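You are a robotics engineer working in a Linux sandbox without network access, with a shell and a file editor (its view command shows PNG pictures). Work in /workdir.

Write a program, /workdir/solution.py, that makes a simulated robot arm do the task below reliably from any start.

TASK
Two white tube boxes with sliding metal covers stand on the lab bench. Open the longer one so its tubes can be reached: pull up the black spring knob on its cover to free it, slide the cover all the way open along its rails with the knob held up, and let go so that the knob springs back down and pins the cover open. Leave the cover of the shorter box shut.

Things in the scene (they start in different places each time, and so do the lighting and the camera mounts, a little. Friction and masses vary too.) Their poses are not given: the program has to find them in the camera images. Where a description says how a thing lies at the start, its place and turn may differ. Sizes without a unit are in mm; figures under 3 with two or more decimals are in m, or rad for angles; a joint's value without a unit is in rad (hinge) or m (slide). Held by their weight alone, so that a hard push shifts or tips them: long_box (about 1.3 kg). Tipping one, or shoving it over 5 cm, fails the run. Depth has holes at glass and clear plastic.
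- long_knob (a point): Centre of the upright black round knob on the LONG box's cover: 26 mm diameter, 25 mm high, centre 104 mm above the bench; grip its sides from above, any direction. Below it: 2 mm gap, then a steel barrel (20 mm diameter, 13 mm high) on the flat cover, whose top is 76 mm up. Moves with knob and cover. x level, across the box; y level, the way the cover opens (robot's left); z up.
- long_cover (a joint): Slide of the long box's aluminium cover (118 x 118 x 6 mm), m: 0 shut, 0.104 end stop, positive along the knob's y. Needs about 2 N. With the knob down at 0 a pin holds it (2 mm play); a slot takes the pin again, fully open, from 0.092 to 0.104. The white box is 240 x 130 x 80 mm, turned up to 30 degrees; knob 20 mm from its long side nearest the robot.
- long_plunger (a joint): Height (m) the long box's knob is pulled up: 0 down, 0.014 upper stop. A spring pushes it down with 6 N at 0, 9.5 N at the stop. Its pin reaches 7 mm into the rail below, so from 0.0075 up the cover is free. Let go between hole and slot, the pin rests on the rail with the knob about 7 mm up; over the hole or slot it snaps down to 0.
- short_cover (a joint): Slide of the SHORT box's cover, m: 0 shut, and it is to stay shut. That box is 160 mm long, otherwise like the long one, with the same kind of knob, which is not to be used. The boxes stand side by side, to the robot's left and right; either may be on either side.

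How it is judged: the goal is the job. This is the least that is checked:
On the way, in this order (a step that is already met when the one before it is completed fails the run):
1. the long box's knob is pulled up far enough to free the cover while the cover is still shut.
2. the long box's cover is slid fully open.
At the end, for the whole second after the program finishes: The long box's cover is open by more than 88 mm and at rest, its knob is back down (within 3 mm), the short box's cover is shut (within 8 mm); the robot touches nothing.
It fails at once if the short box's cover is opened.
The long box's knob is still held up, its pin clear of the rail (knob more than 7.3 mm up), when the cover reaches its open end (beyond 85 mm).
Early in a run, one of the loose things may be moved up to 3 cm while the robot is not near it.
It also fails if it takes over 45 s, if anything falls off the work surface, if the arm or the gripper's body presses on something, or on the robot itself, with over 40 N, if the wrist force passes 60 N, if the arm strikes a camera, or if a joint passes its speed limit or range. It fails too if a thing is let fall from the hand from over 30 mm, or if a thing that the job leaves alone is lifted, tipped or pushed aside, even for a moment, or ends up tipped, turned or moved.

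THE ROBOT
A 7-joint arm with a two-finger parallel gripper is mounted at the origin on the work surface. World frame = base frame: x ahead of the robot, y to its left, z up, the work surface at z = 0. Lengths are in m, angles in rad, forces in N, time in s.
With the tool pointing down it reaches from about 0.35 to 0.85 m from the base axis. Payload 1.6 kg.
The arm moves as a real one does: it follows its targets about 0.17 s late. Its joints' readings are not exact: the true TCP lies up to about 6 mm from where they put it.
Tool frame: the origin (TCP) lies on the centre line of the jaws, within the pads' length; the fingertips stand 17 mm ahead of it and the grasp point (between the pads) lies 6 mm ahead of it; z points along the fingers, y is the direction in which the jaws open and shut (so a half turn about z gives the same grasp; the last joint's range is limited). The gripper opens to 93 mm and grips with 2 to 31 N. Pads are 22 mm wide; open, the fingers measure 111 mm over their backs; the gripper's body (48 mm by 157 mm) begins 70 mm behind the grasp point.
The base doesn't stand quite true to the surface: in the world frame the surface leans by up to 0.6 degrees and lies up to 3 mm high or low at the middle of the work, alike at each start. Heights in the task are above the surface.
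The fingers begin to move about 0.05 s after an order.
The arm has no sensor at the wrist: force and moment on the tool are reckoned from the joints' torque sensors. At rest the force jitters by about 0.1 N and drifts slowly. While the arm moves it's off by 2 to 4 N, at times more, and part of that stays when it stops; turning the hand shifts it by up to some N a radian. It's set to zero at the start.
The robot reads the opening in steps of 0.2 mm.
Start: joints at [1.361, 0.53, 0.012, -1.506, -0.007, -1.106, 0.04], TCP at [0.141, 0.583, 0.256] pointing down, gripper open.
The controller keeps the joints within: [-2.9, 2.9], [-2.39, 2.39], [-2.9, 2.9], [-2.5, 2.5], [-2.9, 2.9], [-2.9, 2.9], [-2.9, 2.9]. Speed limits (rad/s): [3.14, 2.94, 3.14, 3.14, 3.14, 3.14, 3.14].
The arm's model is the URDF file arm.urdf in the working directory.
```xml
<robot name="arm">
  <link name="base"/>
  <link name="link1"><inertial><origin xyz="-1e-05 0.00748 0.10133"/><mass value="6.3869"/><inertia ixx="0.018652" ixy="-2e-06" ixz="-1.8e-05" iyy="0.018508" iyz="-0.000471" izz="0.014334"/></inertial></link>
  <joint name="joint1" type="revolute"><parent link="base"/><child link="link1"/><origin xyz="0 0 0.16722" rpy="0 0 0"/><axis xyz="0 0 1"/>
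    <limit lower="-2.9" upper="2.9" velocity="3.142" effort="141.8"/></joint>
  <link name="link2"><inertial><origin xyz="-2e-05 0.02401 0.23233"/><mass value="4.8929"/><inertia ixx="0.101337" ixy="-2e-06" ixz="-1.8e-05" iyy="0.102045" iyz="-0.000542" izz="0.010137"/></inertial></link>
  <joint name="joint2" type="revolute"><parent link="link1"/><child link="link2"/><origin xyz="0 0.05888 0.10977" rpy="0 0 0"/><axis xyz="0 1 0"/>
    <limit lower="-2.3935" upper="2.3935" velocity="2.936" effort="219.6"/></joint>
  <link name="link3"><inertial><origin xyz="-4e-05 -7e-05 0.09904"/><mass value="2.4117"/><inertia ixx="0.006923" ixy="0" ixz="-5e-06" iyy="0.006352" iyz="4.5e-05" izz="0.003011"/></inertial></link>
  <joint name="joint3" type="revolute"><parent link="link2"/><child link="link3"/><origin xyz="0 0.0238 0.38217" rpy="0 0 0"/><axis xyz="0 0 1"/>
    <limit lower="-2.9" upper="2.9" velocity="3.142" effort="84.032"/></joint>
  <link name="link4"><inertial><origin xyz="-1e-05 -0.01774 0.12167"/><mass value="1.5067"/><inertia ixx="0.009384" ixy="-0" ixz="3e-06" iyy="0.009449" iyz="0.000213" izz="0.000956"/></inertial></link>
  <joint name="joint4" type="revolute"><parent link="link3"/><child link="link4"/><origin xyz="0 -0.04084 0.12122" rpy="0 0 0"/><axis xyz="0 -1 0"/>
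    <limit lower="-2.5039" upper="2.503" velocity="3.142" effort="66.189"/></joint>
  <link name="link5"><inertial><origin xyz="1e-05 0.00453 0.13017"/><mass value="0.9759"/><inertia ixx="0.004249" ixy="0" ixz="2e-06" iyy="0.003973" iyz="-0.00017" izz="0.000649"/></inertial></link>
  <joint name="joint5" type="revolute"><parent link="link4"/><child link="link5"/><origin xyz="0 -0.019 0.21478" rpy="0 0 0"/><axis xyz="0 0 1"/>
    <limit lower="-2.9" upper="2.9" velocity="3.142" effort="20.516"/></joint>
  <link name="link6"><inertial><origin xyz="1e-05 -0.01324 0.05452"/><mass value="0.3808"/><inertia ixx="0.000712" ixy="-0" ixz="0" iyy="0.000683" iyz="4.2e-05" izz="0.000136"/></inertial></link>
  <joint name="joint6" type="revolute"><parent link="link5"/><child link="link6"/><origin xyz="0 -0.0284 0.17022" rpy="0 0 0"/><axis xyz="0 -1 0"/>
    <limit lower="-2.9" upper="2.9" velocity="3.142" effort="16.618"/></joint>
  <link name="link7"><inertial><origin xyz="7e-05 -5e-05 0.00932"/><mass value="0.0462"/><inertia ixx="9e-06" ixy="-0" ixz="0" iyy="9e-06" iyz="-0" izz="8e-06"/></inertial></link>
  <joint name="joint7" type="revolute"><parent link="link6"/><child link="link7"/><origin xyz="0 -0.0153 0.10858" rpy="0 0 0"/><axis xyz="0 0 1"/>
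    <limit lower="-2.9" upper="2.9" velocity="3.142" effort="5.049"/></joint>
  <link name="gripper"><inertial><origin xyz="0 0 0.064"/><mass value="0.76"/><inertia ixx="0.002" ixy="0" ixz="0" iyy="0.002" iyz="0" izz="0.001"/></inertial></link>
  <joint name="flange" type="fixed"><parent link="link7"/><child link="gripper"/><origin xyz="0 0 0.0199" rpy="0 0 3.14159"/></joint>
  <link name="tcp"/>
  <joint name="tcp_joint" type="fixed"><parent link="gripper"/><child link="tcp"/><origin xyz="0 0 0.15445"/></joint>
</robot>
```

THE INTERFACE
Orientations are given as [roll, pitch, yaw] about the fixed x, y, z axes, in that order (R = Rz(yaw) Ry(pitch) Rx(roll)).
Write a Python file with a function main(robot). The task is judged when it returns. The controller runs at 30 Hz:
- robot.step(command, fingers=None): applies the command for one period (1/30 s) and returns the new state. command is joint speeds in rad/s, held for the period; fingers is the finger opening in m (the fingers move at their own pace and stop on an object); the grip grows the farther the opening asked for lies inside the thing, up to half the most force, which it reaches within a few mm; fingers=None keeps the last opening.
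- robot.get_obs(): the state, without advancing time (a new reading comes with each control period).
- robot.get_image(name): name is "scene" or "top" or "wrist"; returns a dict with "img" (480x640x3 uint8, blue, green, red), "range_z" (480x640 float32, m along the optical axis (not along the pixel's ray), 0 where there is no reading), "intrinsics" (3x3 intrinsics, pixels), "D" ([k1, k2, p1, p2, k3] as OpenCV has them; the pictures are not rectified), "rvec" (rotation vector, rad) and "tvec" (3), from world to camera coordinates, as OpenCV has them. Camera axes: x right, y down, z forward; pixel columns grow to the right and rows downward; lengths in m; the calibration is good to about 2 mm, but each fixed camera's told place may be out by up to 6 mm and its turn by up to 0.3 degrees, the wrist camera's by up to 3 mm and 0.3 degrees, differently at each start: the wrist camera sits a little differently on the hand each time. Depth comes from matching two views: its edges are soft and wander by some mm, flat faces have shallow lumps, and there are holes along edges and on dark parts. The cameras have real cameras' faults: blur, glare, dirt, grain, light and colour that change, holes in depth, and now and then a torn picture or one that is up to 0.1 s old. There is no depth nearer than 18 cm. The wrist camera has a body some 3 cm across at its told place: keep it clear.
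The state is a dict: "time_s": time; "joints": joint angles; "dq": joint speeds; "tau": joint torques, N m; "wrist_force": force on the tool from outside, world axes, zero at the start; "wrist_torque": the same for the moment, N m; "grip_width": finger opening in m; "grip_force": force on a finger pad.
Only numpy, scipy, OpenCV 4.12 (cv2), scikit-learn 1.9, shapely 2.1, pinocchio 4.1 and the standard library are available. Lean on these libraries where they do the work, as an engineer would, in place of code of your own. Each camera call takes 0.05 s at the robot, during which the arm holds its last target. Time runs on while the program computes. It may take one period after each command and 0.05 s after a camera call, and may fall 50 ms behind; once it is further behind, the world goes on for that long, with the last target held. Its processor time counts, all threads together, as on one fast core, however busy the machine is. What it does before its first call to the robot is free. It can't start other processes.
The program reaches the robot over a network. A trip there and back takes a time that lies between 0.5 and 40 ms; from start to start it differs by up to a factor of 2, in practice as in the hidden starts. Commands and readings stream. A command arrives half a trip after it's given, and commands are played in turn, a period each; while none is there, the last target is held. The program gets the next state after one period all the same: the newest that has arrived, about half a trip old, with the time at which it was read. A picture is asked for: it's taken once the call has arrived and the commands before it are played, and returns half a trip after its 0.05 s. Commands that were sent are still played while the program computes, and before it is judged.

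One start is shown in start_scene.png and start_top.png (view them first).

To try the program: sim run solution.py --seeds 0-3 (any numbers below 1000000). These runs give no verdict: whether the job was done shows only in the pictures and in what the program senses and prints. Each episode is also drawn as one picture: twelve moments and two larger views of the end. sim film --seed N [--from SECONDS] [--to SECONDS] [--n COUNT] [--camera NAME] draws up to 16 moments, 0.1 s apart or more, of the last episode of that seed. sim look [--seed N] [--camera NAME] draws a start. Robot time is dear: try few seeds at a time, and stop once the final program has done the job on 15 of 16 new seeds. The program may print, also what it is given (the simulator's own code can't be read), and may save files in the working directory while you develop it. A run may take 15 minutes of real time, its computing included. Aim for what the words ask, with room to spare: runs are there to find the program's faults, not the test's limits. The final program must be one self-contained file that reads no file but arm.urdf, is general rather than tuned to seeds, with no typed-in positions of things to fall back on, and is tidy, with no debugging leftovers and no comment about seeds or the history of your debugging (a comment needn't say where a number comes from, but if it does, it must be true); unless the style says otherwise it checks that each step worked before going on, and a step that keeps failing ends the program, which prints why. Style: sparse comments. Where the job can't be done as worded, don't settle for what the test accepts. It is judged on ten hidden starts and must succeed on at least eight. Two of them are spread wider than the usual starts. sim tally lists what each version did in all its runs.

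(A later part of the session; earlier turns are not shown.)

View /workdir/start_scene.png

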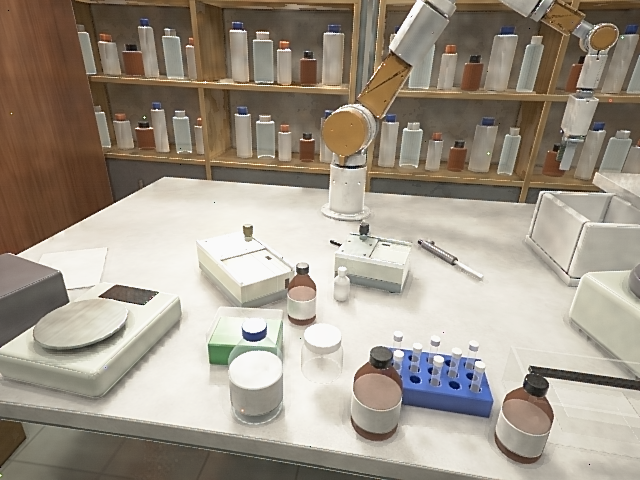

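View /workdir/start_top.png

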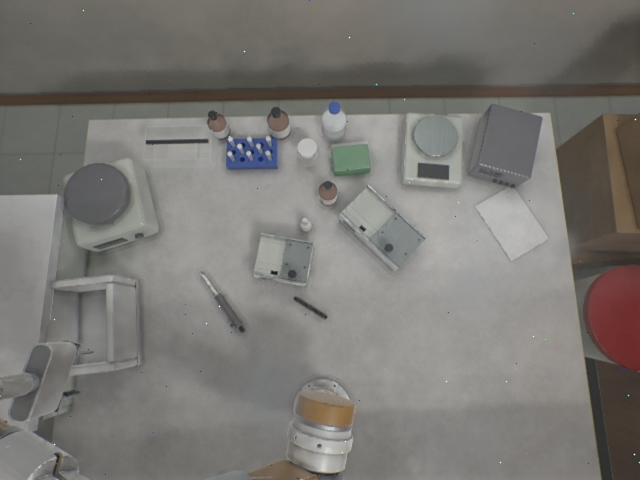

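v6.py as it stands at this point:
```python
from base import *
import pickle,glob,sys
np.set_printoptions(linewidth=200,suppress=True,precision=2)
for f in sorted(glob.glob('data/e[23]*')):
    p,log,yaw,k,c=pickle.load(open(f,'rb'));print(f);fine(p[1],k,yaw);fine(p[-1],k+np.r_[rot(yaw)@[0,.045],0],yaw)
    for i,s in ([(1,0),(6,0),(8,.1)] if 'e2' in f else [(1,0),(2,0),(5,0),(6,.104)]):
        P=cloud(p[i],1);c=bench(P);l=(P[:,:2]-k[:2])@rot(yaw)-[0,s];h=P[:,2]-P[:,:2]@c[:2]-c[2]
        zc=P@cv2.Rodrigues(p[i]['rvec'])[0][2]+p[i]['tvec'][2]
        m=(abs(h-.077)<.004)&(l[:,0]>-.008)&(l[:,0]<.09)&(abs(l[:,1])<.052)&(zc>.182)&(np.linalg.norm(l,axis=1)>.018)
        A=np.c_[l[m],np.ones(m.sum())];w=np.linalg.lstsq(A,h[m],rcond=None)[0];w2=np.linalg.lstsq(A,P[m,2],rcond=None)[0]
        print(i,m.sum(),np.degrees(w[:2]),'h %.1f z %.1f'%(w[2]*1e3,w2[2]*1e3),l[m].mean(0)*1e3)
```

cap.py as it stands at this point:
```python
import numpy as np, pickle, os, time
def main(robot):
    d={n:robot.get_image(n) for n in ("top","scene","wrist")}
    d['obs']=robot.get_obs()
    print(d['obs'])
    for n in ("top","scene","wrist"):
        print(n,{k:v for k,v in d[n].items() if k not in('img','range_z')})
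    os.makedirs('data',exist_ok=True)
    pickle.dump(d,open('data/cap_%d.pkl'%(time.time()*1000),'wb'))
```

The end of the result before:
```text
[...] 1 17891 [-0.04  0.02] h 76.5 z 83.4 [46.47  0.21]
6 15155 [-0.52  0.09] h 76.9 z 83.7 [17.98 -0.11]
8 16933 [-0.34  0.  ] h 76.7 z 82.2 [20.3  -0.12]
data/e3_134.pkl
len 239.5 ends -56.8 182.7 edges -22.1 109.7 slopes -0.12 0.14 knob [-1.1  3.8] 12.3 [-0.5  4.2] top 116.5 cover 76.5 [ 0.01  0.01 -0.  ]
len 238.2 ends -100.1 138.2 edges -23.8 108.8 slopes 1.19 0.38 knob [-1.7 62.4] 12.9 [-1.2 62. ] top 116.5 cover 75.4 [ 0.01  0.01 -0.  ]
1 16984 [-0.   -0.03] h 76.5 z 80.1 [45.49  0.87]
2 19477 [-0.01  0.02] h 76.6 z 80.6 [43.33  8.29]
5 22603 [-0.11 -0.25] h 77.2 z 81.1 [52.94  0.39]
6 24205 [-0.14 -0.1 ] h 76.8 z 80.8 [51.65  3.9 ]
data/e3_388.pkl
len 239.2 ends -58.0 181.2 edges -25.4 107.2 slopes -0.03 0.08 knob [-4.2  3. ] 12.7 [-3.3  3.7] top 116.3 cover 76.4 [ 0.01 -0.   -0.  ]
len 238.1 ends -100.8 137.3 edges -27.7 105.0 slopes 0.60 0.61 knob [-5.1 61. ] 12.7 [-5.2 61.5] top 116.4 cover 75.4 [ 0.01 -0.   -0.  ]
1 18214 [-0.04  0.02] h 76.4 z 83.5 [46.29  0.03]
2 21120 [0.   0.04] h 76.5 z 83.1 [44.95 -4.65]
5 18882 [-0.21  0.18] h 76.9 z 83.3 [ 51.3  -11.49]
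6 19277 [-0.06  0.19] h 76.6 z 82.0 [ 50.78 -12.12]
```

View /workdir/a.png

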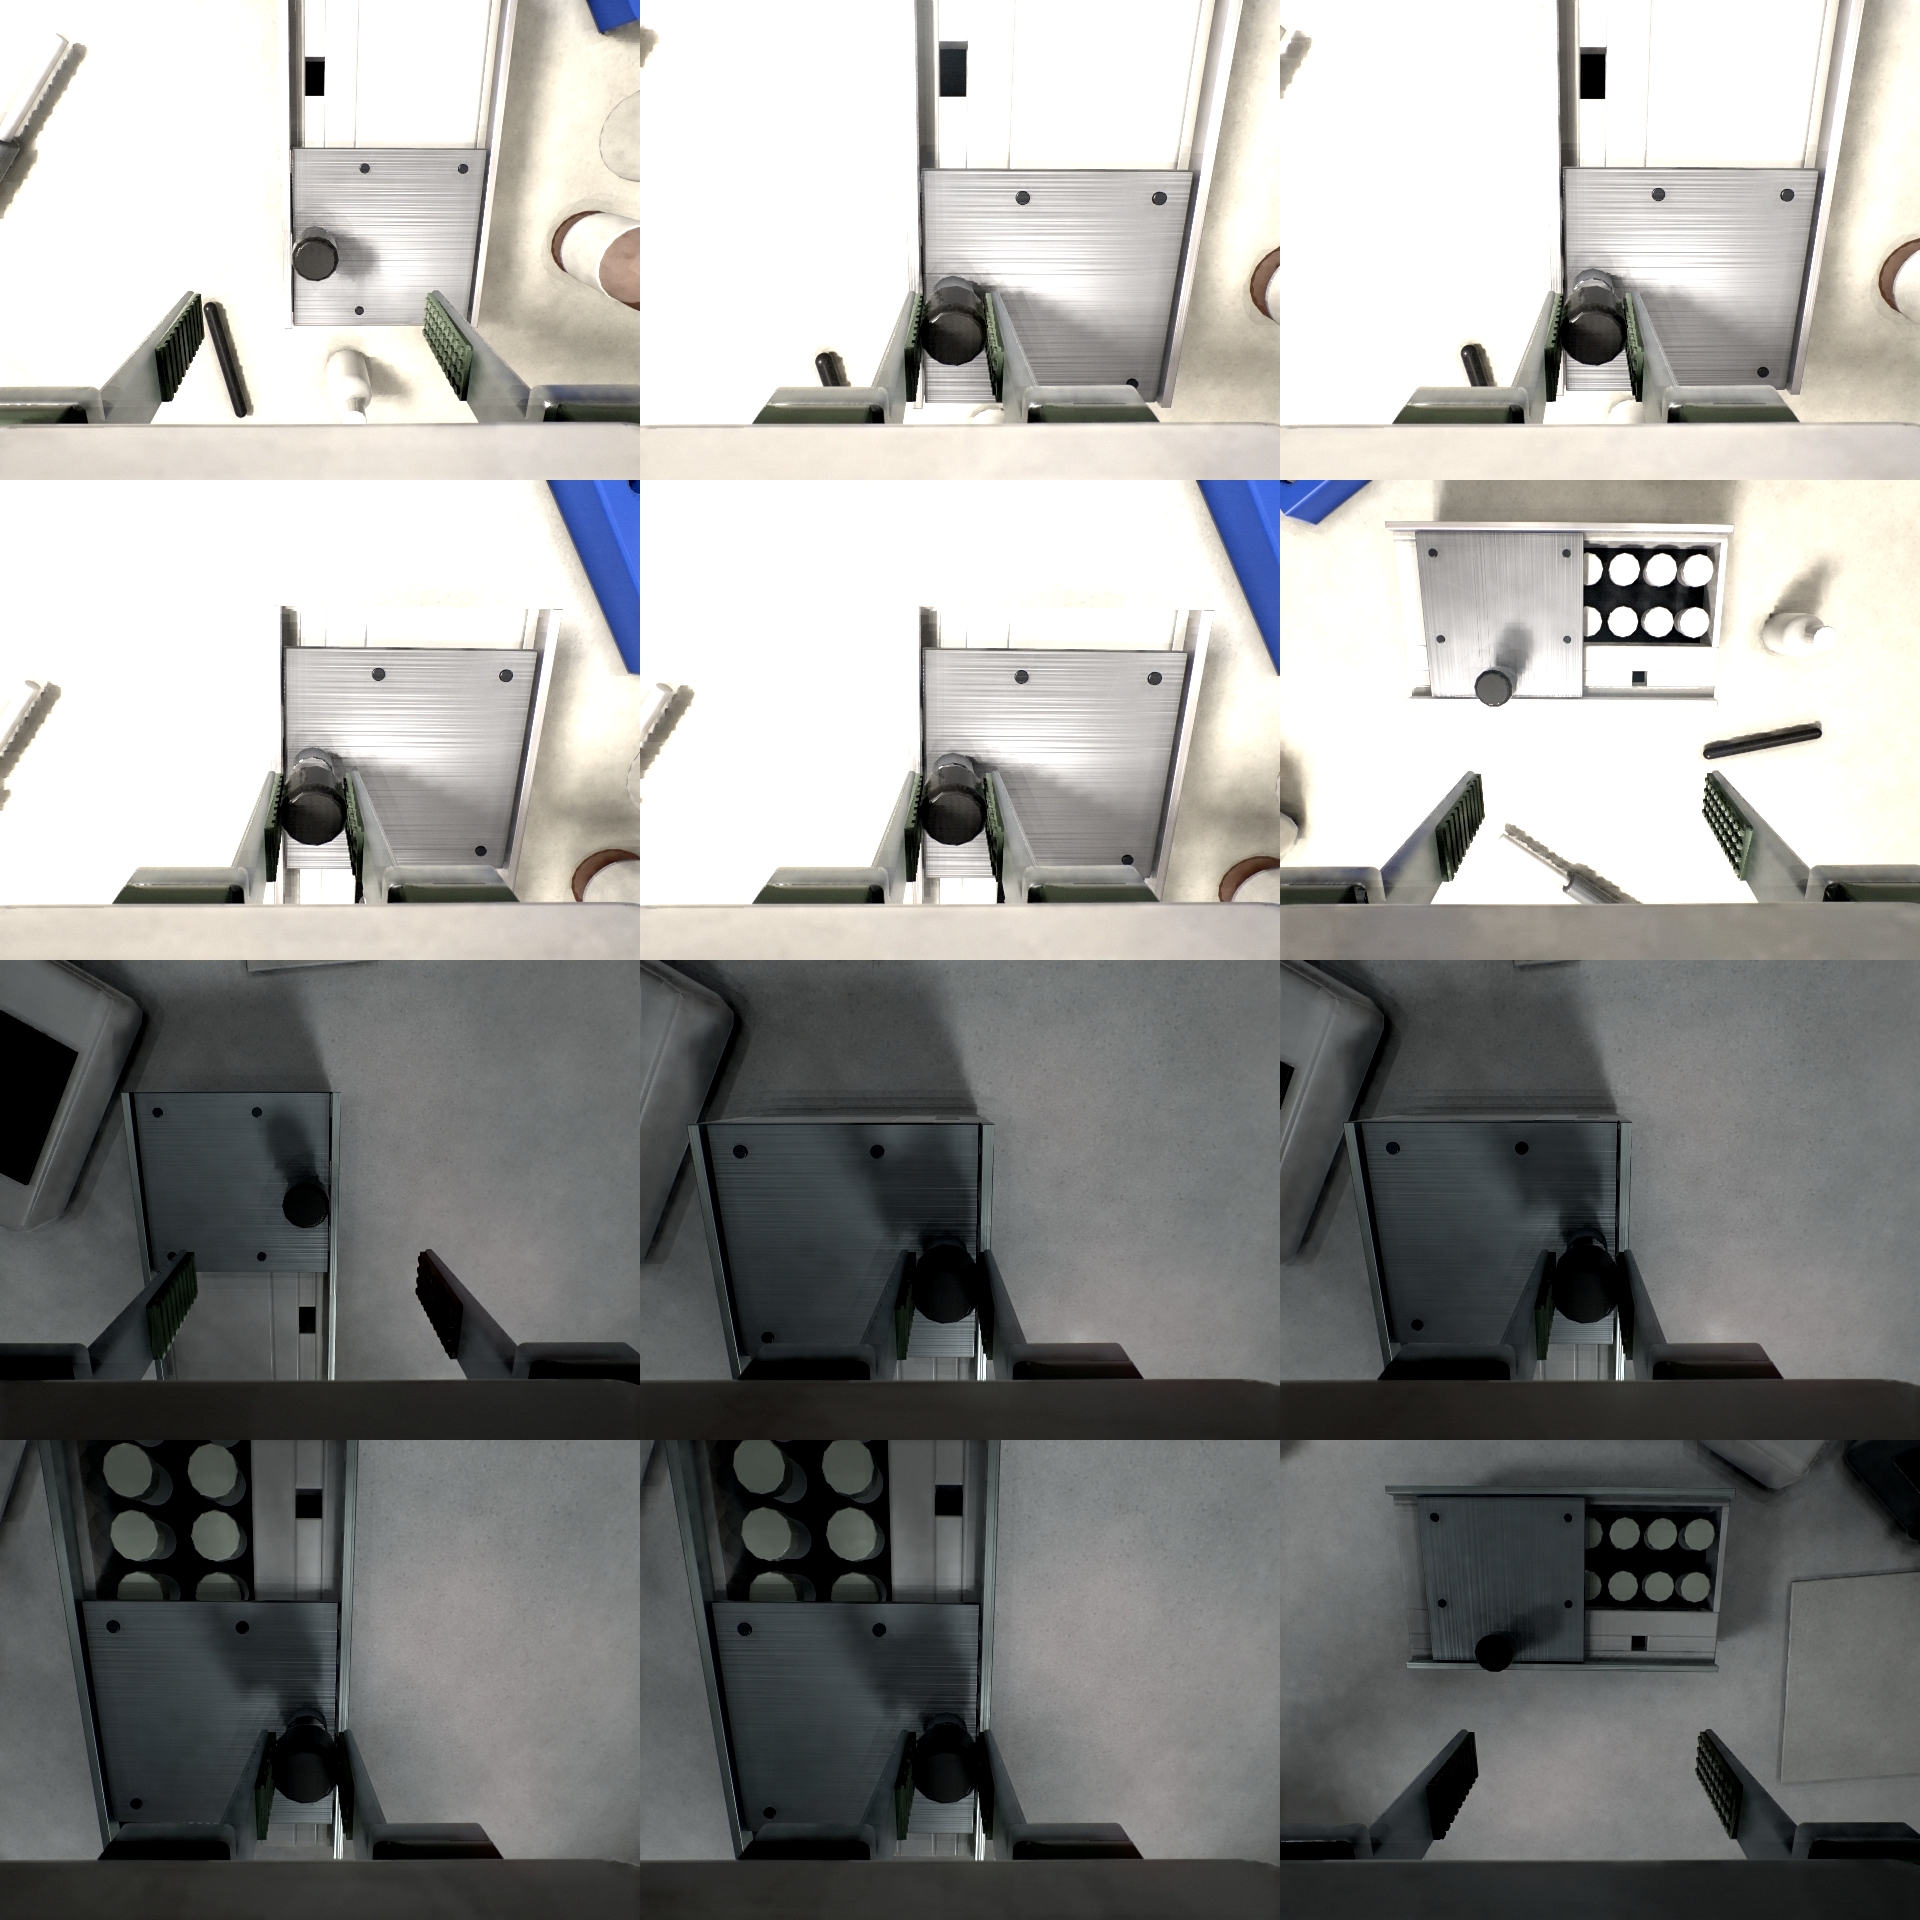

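```bash
cd /workdir; cat > solution.py <<'E'
"""Open the long tube box: pull up its spring knob, slide the cover to the end stop, let go."""
from dataclasses import dataclass

import cv2
import numpy as np
import pinocchio as pin
from scipy.stats import theilslopes

cv2.setNumThreads(1)

DT = 1 / 30
BOX_WIDTH, BOX_LENGTH = 0.130, 0.240
KNOB_RADIUS = 0.013
KNOB_STAND = 0.040      # knob's top above the cover, knob down
KNOB_TO_END = 0.179     # knob to the box's left end, cover shut
TRAVEL = 0.104
OVERRUN = 0.002         # takes up the give in grip and arm at the end stop
LIFT = 0.0105           # between the pin clearing the rail and the upper stop
GRIP_DEPTH = 0.0085     # TCP below the knob's top
JAWS_WIDE, JAWS_READY, JAWS_TIGHT = 0.093, 0.050, 0.010
MIN_RANGE = 0.182       # readings right at the depth camera's near limit are biased
LAST_RETRY_TIME = 24.0


class Failure(Exception):
    pass


@dataclass
class Box:
    axes: np.ndarray    # columns: across the box, the way the cover opens, up
    centre: np.ndarray
    knob: np.ndarray    # middle of the knob's top
    opening: float
    rise: float


class Arm:
    def __init__(self, robot):
        self.robot = robot
        self.model = pin.buildModelFromUrdf("arm.urdf")
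        self.data = self.model.createData()
        self.frame = self.model.getFrameId("tcp")
        self.obs = robot.get_obs()
        self.q = np.array(self.obs["joints"], float)

    def pose(self, q):
        pin.framesForwardKinematics(self.model, self.data, q)
        tcp = self.data.oMf[self.frame]
        return tcp.translation.copy(), tcp.rotation.copy()

    def solve(self, position, rotation, q):
        q = q.copy()
        free = [0, 1, 3, 4, 5, 6]
        for _ in range(60):
            p, r = self.pose(q)
            error = np.r_[position - p, pin.log3(rotation @ r.T)]
            if np.linalg.norm(error) < 1e-5 and np.all(abs(q) < self.model.upperPositionLimit - 0.05):
                return q
            jac = pin.computeFrameJacobian(self.model, self.data, q, self.frame, pin.LOCAL_WORLD_ALIGNED)
            dq = np.linalg.lstsq(jac[:, free], error, rcond=1e-3)[0]
            q[free] += dq / max(1, abs(dq).max() / 0.3)
        raise Failure(f"{position.round(3)} is out of reach")

    def step(self, q, fingers=None):
        speed = (q - self.q) / DT
        speed /= max(1, abs(speed).max() / 2.2)
        self.q = self.q + speed * DT
        self.obs = self.robot.step(speed, fingers)

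    def wait(self, seconds, fingers=None):
        """Hold still; returns the mean force over the last few periods."""
        forces = []
        for _ in range(round(seconds / DT)):
            self.step(self.q, fingers)
            forces.append(self.obs["wrist_force"])
        return np.mean(forces[-4:], axis=0)

    def swing(self, position, rotation, fingers=None):
        """Move in joint space, for free space above the things on the bench."""
        start, guess = self.q, self.q.copy()
        here = self.pose(start)[0]
        guess[0] += np.arctan2(position[1], position[0]) - np.arctan2(here[1], here[0])
        change = self.solve(position, rotation, guess) - start
        for s in ramp(max(1.4, 1.3 * abs(change).max())):
            self.step(start + s * change, fingers)

    def move(self, position, seconds, fingers=None, force_limit=np.inf):
        start, rotation = self.pose(self.q)
        force = np.array(self.obs["wrist_force"])
        for s in ramp(seconds):
            self.step(self.solve(start + s * (position - start), rotation, self.q), fingers)
            if np.linalg.norm(self.obs["wrist_force"] - force) > force_limit:
                raise Failure("the hand met an unexpected force")

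    def tcp(self):
        return self.pose(np.array(self.obs["joints"]))[0]

    def measure(self, camera, fit, *args):
        """Fit to the camera's points, adding pictures while the fit fails."""
        points = np.empty((0, 3))
        for tries_left in (2, 1, 0):
            points = np.vstack([points, point_cloud(self.robot.get_image(camera))])
            try:
                return fit(points, *args)
            except Failure:
                if not tries_left:
                    raise
                self.wait(0.15)


def ramp(seconds):
    t = np.linspace(0, 1, round(seconds / DT) + 1)[1:]
    return t ** 3 * (10 - 15 * t + 6 * t ** 2)


def box_axes(yaw, up=(0, 0, 1)):
    up = np.array(up) / np.linalg.norm(up)
    across = np.cross([-np.sin(yaw), np.cos(yaw), 0], up)
    across /= np.linalg.norm(across)
    return np.c_[across, np.cross(up, across), up]


def point_cloud(picture):
    v, u = np.nonzero(picture["range_z"] > MIN_RANGE)
    if not len(u):
        return np.empty((0, 3))
    z = picture["range_z"][v, u, None]
    rays = cv2.undistortPoints(np.c_[u, v].astype(np.float32)[:, None], picture["intrinsics"], picture["D"])
    return (np.c_[rays[:, 0] * z, z] - picture["tvec"]) @ cv2.Rodrigues(picture["rvec"])[0]


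def fit_plane(points, what):
    """Coefficients of z = a x + b y + c for a nearly level face, outliers left out."""
    if len(points) < 300:
        raise Failure(f"cannot see the {what}")
    basis = np.c_[points[:, :2], np.ones(len(points))]
    plane = np.array([0, 0, np.median(points[:, 2])])
    for tolerance in (0.010, 0.005, 0.003):
        near = abs(points[:, 2] - basis @ plane) < tolerance
        plane = np.linalg.lstsq(basis[near], points[near, 2], rcond=None)[0]
    return plane


def fit_bench(points):
    x, y, z = points.T
    plane = fit_plane(points[(abs(z) < 0.025) & (abs(x - 0.55) < 0.35) & (abs(y) < 0.6)][::10], "bench")
    return plane, z - points[:, :2] @ plane[:2] - plane[2]


def find_long_box(points):
    """Rough centre and yaw: match the box's outline to a map of what stands about as high as it."""
    _, height = fit_bench(points)
    corner, cell, shape = np.array([0.2, -0.7]), 0.005, (160, 280)
    cells = np.floor((points[(height > 0.06) & (height < 0.125), :2] - corner) / cell).astype(int)
    raised = np.zeros(shape, np.float32)
    raised[tuple(cells[((cells >= 0) & (cells < shape)).all(axis=1)].T)] = 1
    offsets = np.moveaxis(np.mgrid[-33:34, -33:34], 0, -1) * cell
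    matches = []
    for yaw in np.radians(np.arange(-51, 52, 3)):
        margin = (abs(offsets @ box_axes(yaw)[:2, :2]) - [BOX_WIDTH / 2, BOX_LENGTH / 2]).max(axis=-1)
        inside, ring = margin < 0, (margin > 0) & (margin < 0.02)
        score = cv2.filter2D(raised, -1, inside / inside.sum() - ring / ring.sum(), borderType=cv2.BORDER_CONSTANT)
        matches.append((score.max(), yaw, np.unravel_index(score.argmax(), shape)))
    score, yaw, index = max(matches)
    if score < 0.7:
        raise Failure("cannot find the long box")
    return np.r_[corner + (np.array(index) + 0.5) * cell, 0], yaw


def fit_edges(along, across, half_span):
    """Slopes and offsets of the two opposite edges of a patch of points."""
    middle = np.mean(np.percentile(along, [1, 99]))
    slices = [(s, across[abs(along - s) < 0.0025]) for s in middle + np.arange(-half_span, half_span, 0.005)]
    rows = np.array([(s, cut.min(), cut.max()) for s, cut in slices if len(cut)])
    if len(rows) < 10:
        raise Failure("cannot see the long box's edges")
    return np.array([theilslopes(rows[:, i], rows[:, 0], method="joint")[:2] for i in (1, 2)]).T


def fit_box(points, centre, yaw):
    plane, height = fit_bench(points)
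    up = np.r_[-plane[:2], 1]
    flat = (points - centre) @ box_axes(yaw)[:, :2]
    deck = (height > 0.066) & (height < 0.088) & (abs(flat) < [0.12, 0.18]).all(axis=1)
    if deck.sum() < 3000:
        raise Failure("the long box is not under the hand")
    cells = tuple(((flat[deck] + 0.2) / 0.002).astype(int).T)
    mask = np.zeros((200, 200), np.uint8)
    mask[cells] = 1
    labels = cv2.connectedComponents(mask)[1][cells]
    top = points[deck][labels == np.bincount(labels).argmax()]

    x, y, _ = ((top - centre) @ box_axes(yaw)).T
    axes = box_axes(yaw - np.arctan(fit_edges(y, x, 0.10)[0].mean()), up)
    origin = top.mean(axis=0)
    x, y, _ = ((top - origin) @ axes).T
    sides, ends = fit_edges(y, x, 0.10)[1], fit_edges(x, y, 0.05)[1]
    if abs(np.ptp(sides) - BOX_WIDTH) > 0.012 or abs(np.ptp(ends) - BOX_LENGTH) > 0.02:
        raise Failure("the thing under the hand is not the size of the long box")
    centre = origin + axes @ [sides.mean(), ends[1] - BOX_LENGTH / 2, 0]

    x, y, _ = ((points - centre) @ axes).T
    high = points[(height > 0.108) & (height < 0.135) & (abs(x + 0.045) < 0.02) & (abs(y) < 0.08)]
    if len(high) < 50:
        raise Failure("cannot see the knob")
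    knob, stand = fit_knob(points, np.median(high, axis=0), axes)
    opening = (knob - centre) @ axes[:, 1] + KNOB_TO_END - BOX_LENGTH / 2
    return Box(axes, centre, knob, opening, stand - KNOB_STAND)


def fit_knob(points, guess, axes):
    """Middle of the knob's top, and its height above the cover."""
    local = (points - guess) @ axes
    disc = local[(np.hypot(local[:, 0], local[:, 1]) < 0.025) & (abs(local[:, 2]) < 0.008)]
    if len(disc) < 50:
        raise Failure("cannot see the knob")
    level = np.median(disc[:, 2])
    middle, radius = cv2.minEnclosingCircle(1000 * disc[abs(disc[:, 2] - level) < 0.003, :2].astype(np.float32))
    if abs(radius / 1000 - KNOB_RADIUS) > 0.0025:
        raise Failure("cannot make out the knob's outline")
    knob = guess + axes @ [middle[0] / 1000, middle[1] / 1000, level]
    return knob, height_over_cover(points, knob, axes)


def height_over_cover(points, spot, axes):
    """How far a spot on the knob's axis lies above the cover."""
    local = (points - spot) @ axes
    x, y, z = local.T
    plate = (x > 0) & (x < 0.09) & (abs(y) < 0.045) & (np.hypot(x, y) > 0.02) & (z < -0.025) & (z > -0.06)
    return -fit_plane(local[plate], "cover")[2]


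def survey(arm, centre, yaw):
    axes = box_axes(yaw)
    arm.swing(np.r_[centre[:2] - 0.07 * axes[:2, 0], 0.24], axes * [1, -1, -1], JAWS_WIDE)
    arm.wait(0.45)
    return arm.measure("wrist", fit_box, centre, yaw)


def centre_jaws(arm, grip, across):
    """Close slowly until one pad touches, then shift so that gripping does not shove the box."""
    width = 0.040
    rest = arm.wait(0.5, width)
    while width > 2 * KNOB_RADIUS - 0.002:
        width -= 0.0005
        arm.step(arm.q, width)
        push = (arm.obs["wrist_force"] - rest) @ across
        if abs(push) > 0.8:
            gap = max(arm.obs["grip_width"] - 2 * KNOB_RADIUS, 0)
            grip = grip + np.sign(push) * gap / 2 * across
            arm.move(grip, 0.4, arm.obs["grip_width"] + 0.001)
            break
    return grip


def hold_knob_up(arm, target, axes, down_height, rest_force):
    """Trim the hand's height until the knob is seen to stand clear; returns the trimmed target."""
    up = axes[:, 2]
    trim = 0.0
    for _ in range(3):
        pull = (rest_force - arm.wait(0.4)) @ up
        if pull < 3 or arm.obs["grip_force"] < 5:
            raise Failure("the knob slipped out of the fingers")
        rise = arm.measure("wrist", height_over_cover, arm.tcp(), axes) - down_height
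        if abs(rise - LIFT) < 0.001:
            print(f"knob held {1000 * rise:.1f} mm up, pulling {pull:.1f} N")
            return target + trim * up
        trim = np.clip(trim + LIFT - rise, -0.004, 0.004)
        arm.move(target + trim * up, 0.5, force_limit=10)
    raise Failure(f"the knob stays at {1000 * rise:.1f} mm")


def open_cover(arm, box):
    across, along, up = box.axes.T
    # Jaws shut across the box: the pads then keep the spring's pull from rocking it onto its far edge.
    side = 1 if np.cross(across, box.knob)[2] > 0 else -1
    arm.swing(box.knob + 0.065 * up - 0.01 * side * along, np.c_[side * along, side * across, -up])
    arm.wait(0.45)
    knob, stand = arm.measure("wrist", fit_knob, box.knob, box.axes)
    if np.linalg.norm(knob - box.knob) > 0.012:
        raise Failure("the box has moved")

    grip = knob - GRIP_DEPTH * up
    arm.move(knob + 0.035 * up, 0.5, JAWS_READY)
    try:
        arm.move(grip, 1.1, force_limit=12)
        target = centre_jaws(arm, grip, across)
        rest_force = arm.wait(0.3)
        arm.wait(0.5, JAWS_TIGHT)
        if abs(arm.obs["grip_width"] - 2 * KNOB_RADIUS) > 0.003 or arm.obs["grip_force"] < 8:
            raise Failure("the fingers did not close on the knob")
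        down_height = (arm.tcp() - knob) @ up + KNOB_STAND

        target = target + (LIFT - (stand - KNOB_STAND)) * up
        arm.move(target, 1.1, force_limit=20)
        distance = TRAVEL + OVERRUN - box.opening
        for leg in (0.6 * distance, 0.4 * distance):
            target = hold_knob_up(arm, target, box.axes, down_height, rest_force) + leg * along
            arm.move(target, 0.6 + 25 * abs(leg), force_limit=12)
        arm.wait(0.3)
        # Ease off the end stop so that the pin drops freely.
        arm.move(target - 0.001 * along, 0.3)
        arm.wait(0.3)
    finally:
        arm.wait(0.6, JAWS_READY)
        arm.move(arm.pose(arm.q)[0] + 0.07 * up, 0.8)


def run(arm):
    box = first = survey(arm, *arm.measure("top", find_long_box))
    while True:
        trouble = None
        try:
            open_cover(arm, box)
        except Failure as failure:
            trouble = failure
            print(f"attempt given up: {failure}")
        box = survey(arm, box.centre, np.arctan2(box.axes[1, 0], box.axes[0, 0]))
        shift = np.linalg.norm((box.centre - first.centre)[:2])
        print(f"cover open {1000 * box.opening:.1f} mm, knob up {1000 * box.rise:.1f} mm, "
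              f"box shifted {1000 * shift:.1f} mm")
        if box.opening > TRAVEL - 0.005 and box.rise < 0.002:
            return
        if arm.obs["time_s"] > LAST_RETRY_TIME:
            raise Failure(f"{trouble or 'the cover is not pinned fully open'}; no time for another attempt")


def main(robot):
    try:
        run(Arm(robot))
        print("Done: the long box's cover is pinned open.")
    except Failure as failure:
        print(f"Stopped: {failure}")
E
cat > mkdbg.sh <<'E'
sed 's/^def main(robot)/def main0(robot)/' solution.py > dbg.py
cat >> dbg.py <<'F'
import pickle,time
class W:
    def __init__(s,r): s.r=r;s.log=[];s.pics=[]
    def get_obs(s): return s.r.get_obs()
    def step(s,c,f=None):
        o=s.r.step(c,f);s.log.append(o);return o
    def get_image(s,n):
        p=s.r.get_image(n);s.pics.append((n,p,s.r.get_obs()));return p
def main(robot):
    w=W(robot)
    try: main0(w)
    finally:
        n='data/d_%d.pkl'%(abs(w.pics[0][1]['tvec'][0])*1e6);print(n);pickle.dump((w.log,w.pics),open(n,'wb'))
F
E
python - <<'E'
from solution import *
import pickle,glob,time
for f in sorted(glob.glob('data/e[23]*')):
    p=pickle.load(open(f,'rb'))[0];t=time.time()
    c,y=find_long_box(point_cloud(p[0]));t1=time.time()
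    for i in (1,-1):
        b=fit_box(point_cloud(p[i]),c,y);print(f,b.centre.round(4),np.degrees(np.arctan2(b.axes[1,0],b.axes[0,0])).round(2),b.knob.round(4),round(b.opening*1e3,1),round(b.rise*1e3,1))
    print(t1-t,(time.time()-t1)/2)
E
sh mkdbg.sh; sim run dbg.py --seeds 2-5
```

```text
data/e2_138.pkl [0.5717 0.1648 0.0782] -32.5 [0.5018 0.1384 0.1201] -0.3 -0.0
data/e2_138.pkl [0.5705 0.1661 0.0793] -33.29 [0.5553 0.225  0.1213] 100.3 0.1
0.14503836631774902 0.06983053684234619
data/e2_387.pkl [ 0.5348 -0.3154  0.0803] 24.16 [ 0.5178 -0.3876  0.1233] -0.2 -0.1
data/e2_387.pkl [ 0.5314 -0.3132  0.0814] 23.37 [ 0.4745 -0.2941  0.1226] 98.7 0.0
0.11192798614501953 0.07070958614349365
data/e3_134.pkl [0.5717 0.1648 0.0782] -32.5 [0.5018 0.1384 0.1201] -0.3 -0.0
data/e3_134.pkl [0.5711 0.1651 0.0794] -33.14 [0.5568 0.2262 0.1213] 102.8 -0.0
0.11648774147033691 0.06003773212432861
data/e3_388.pkl [ 0.5348 -0.3154  0.0803] 24.16 [ 0.5178 -0.3876  0.1233] -0.2 -0.1
data/e3_388.pkl [ 0.5326 -0.3154  0.0815] 23.57 [ 0.4747 -0.294   0.1225] 101.3 -0.1
0.11166524887084961 0.07070159912109375
seed 2: ran (21.22 s, 0.34 s of it while the program computed)
  peaks (forces smoothed over 0.04 s; joint_speed as a share of its limit): {'wrist_N': 9.5, 'joint_speed': 0.46}
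  printed:
    knob held 11.1 mm up, pulling 10.8 N
    knob held 11.1 mm up, pulling 9.2 N
    cover open 103.4 mm, knob up -0.2 mm, box shifted 0.5 mm
    Done: the long box's cover is pinned open.
    data/d_17433.pkl
seed 3: ran (22.08 s, 0.28 s of it while the program computed)
  peaks (forces smoothed over 0.04 s; joint_speed as a share of its limit): {'wrist_N': 9.57, 'joint_speed': 0.46}
  printed:
    knob held 10.0 mm up, pulling 9.9 N
    knob held 10.2 mm up, pulling 10.1 N
    cover open 102.3 mm, knob up 0.3 mm, box shifted 2.6 mm
    Done: the long box's cover is pinned open.
    data/d_20880.pkl
seed 4: ran (38.46 s, 0.37 s of it while the program computed)
  peaks (forces smoothed over 0.04 s; joint_speed as a share of its limit): {'wrist_N': 9.98, 'joint_speed': 0.45}
  printed:
    knob held 10.2 mm up, pulling 9.9 N
    knob held 9.6 mm up, pulling 9.8 N
    cover open 44.7 mm, knob up 7.1 mm, box shifted 59.3 mm
    knob held 10.1 mm up, pulling 8.9 N
    knob held 10.4 mm up, pulling 10.5 N
    cover open 102.8 mm, knob up 0.2 mm, box shifted 60.6 mm
    Done: the long box's cover is pinned open.
    data/d_60770.pkl
seed 5: ran (22.28 s, 0.28 s of it while the program computed)
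  peaks (forces smoothed over 0.04 s; joint_speed as a share of its limit): {'wrist_N': 9.38, 'joint_speed': 0.46}
  printed:
    knob held 10.2 mm up, pulling 9.6 N
    knob held 10.3 mm up, pulling 10.1 N
    cover open 102.8 mm, knob up 0.1 mm, box shifted 1.9 mm
    Done: the long box's cover is pinned open.
    data/d_19568.pkl
seed 2 drawn, picture: /workdir/pics/film_15_2.png
seed 3 drawn, picture: /workdir/pics/film_15_3.png
seed 4 drawn, picture: /workdir/pics/film_15_4.png
seed 5 drawn, picture: /workdir/pics/film_15_5.png
4 run
```

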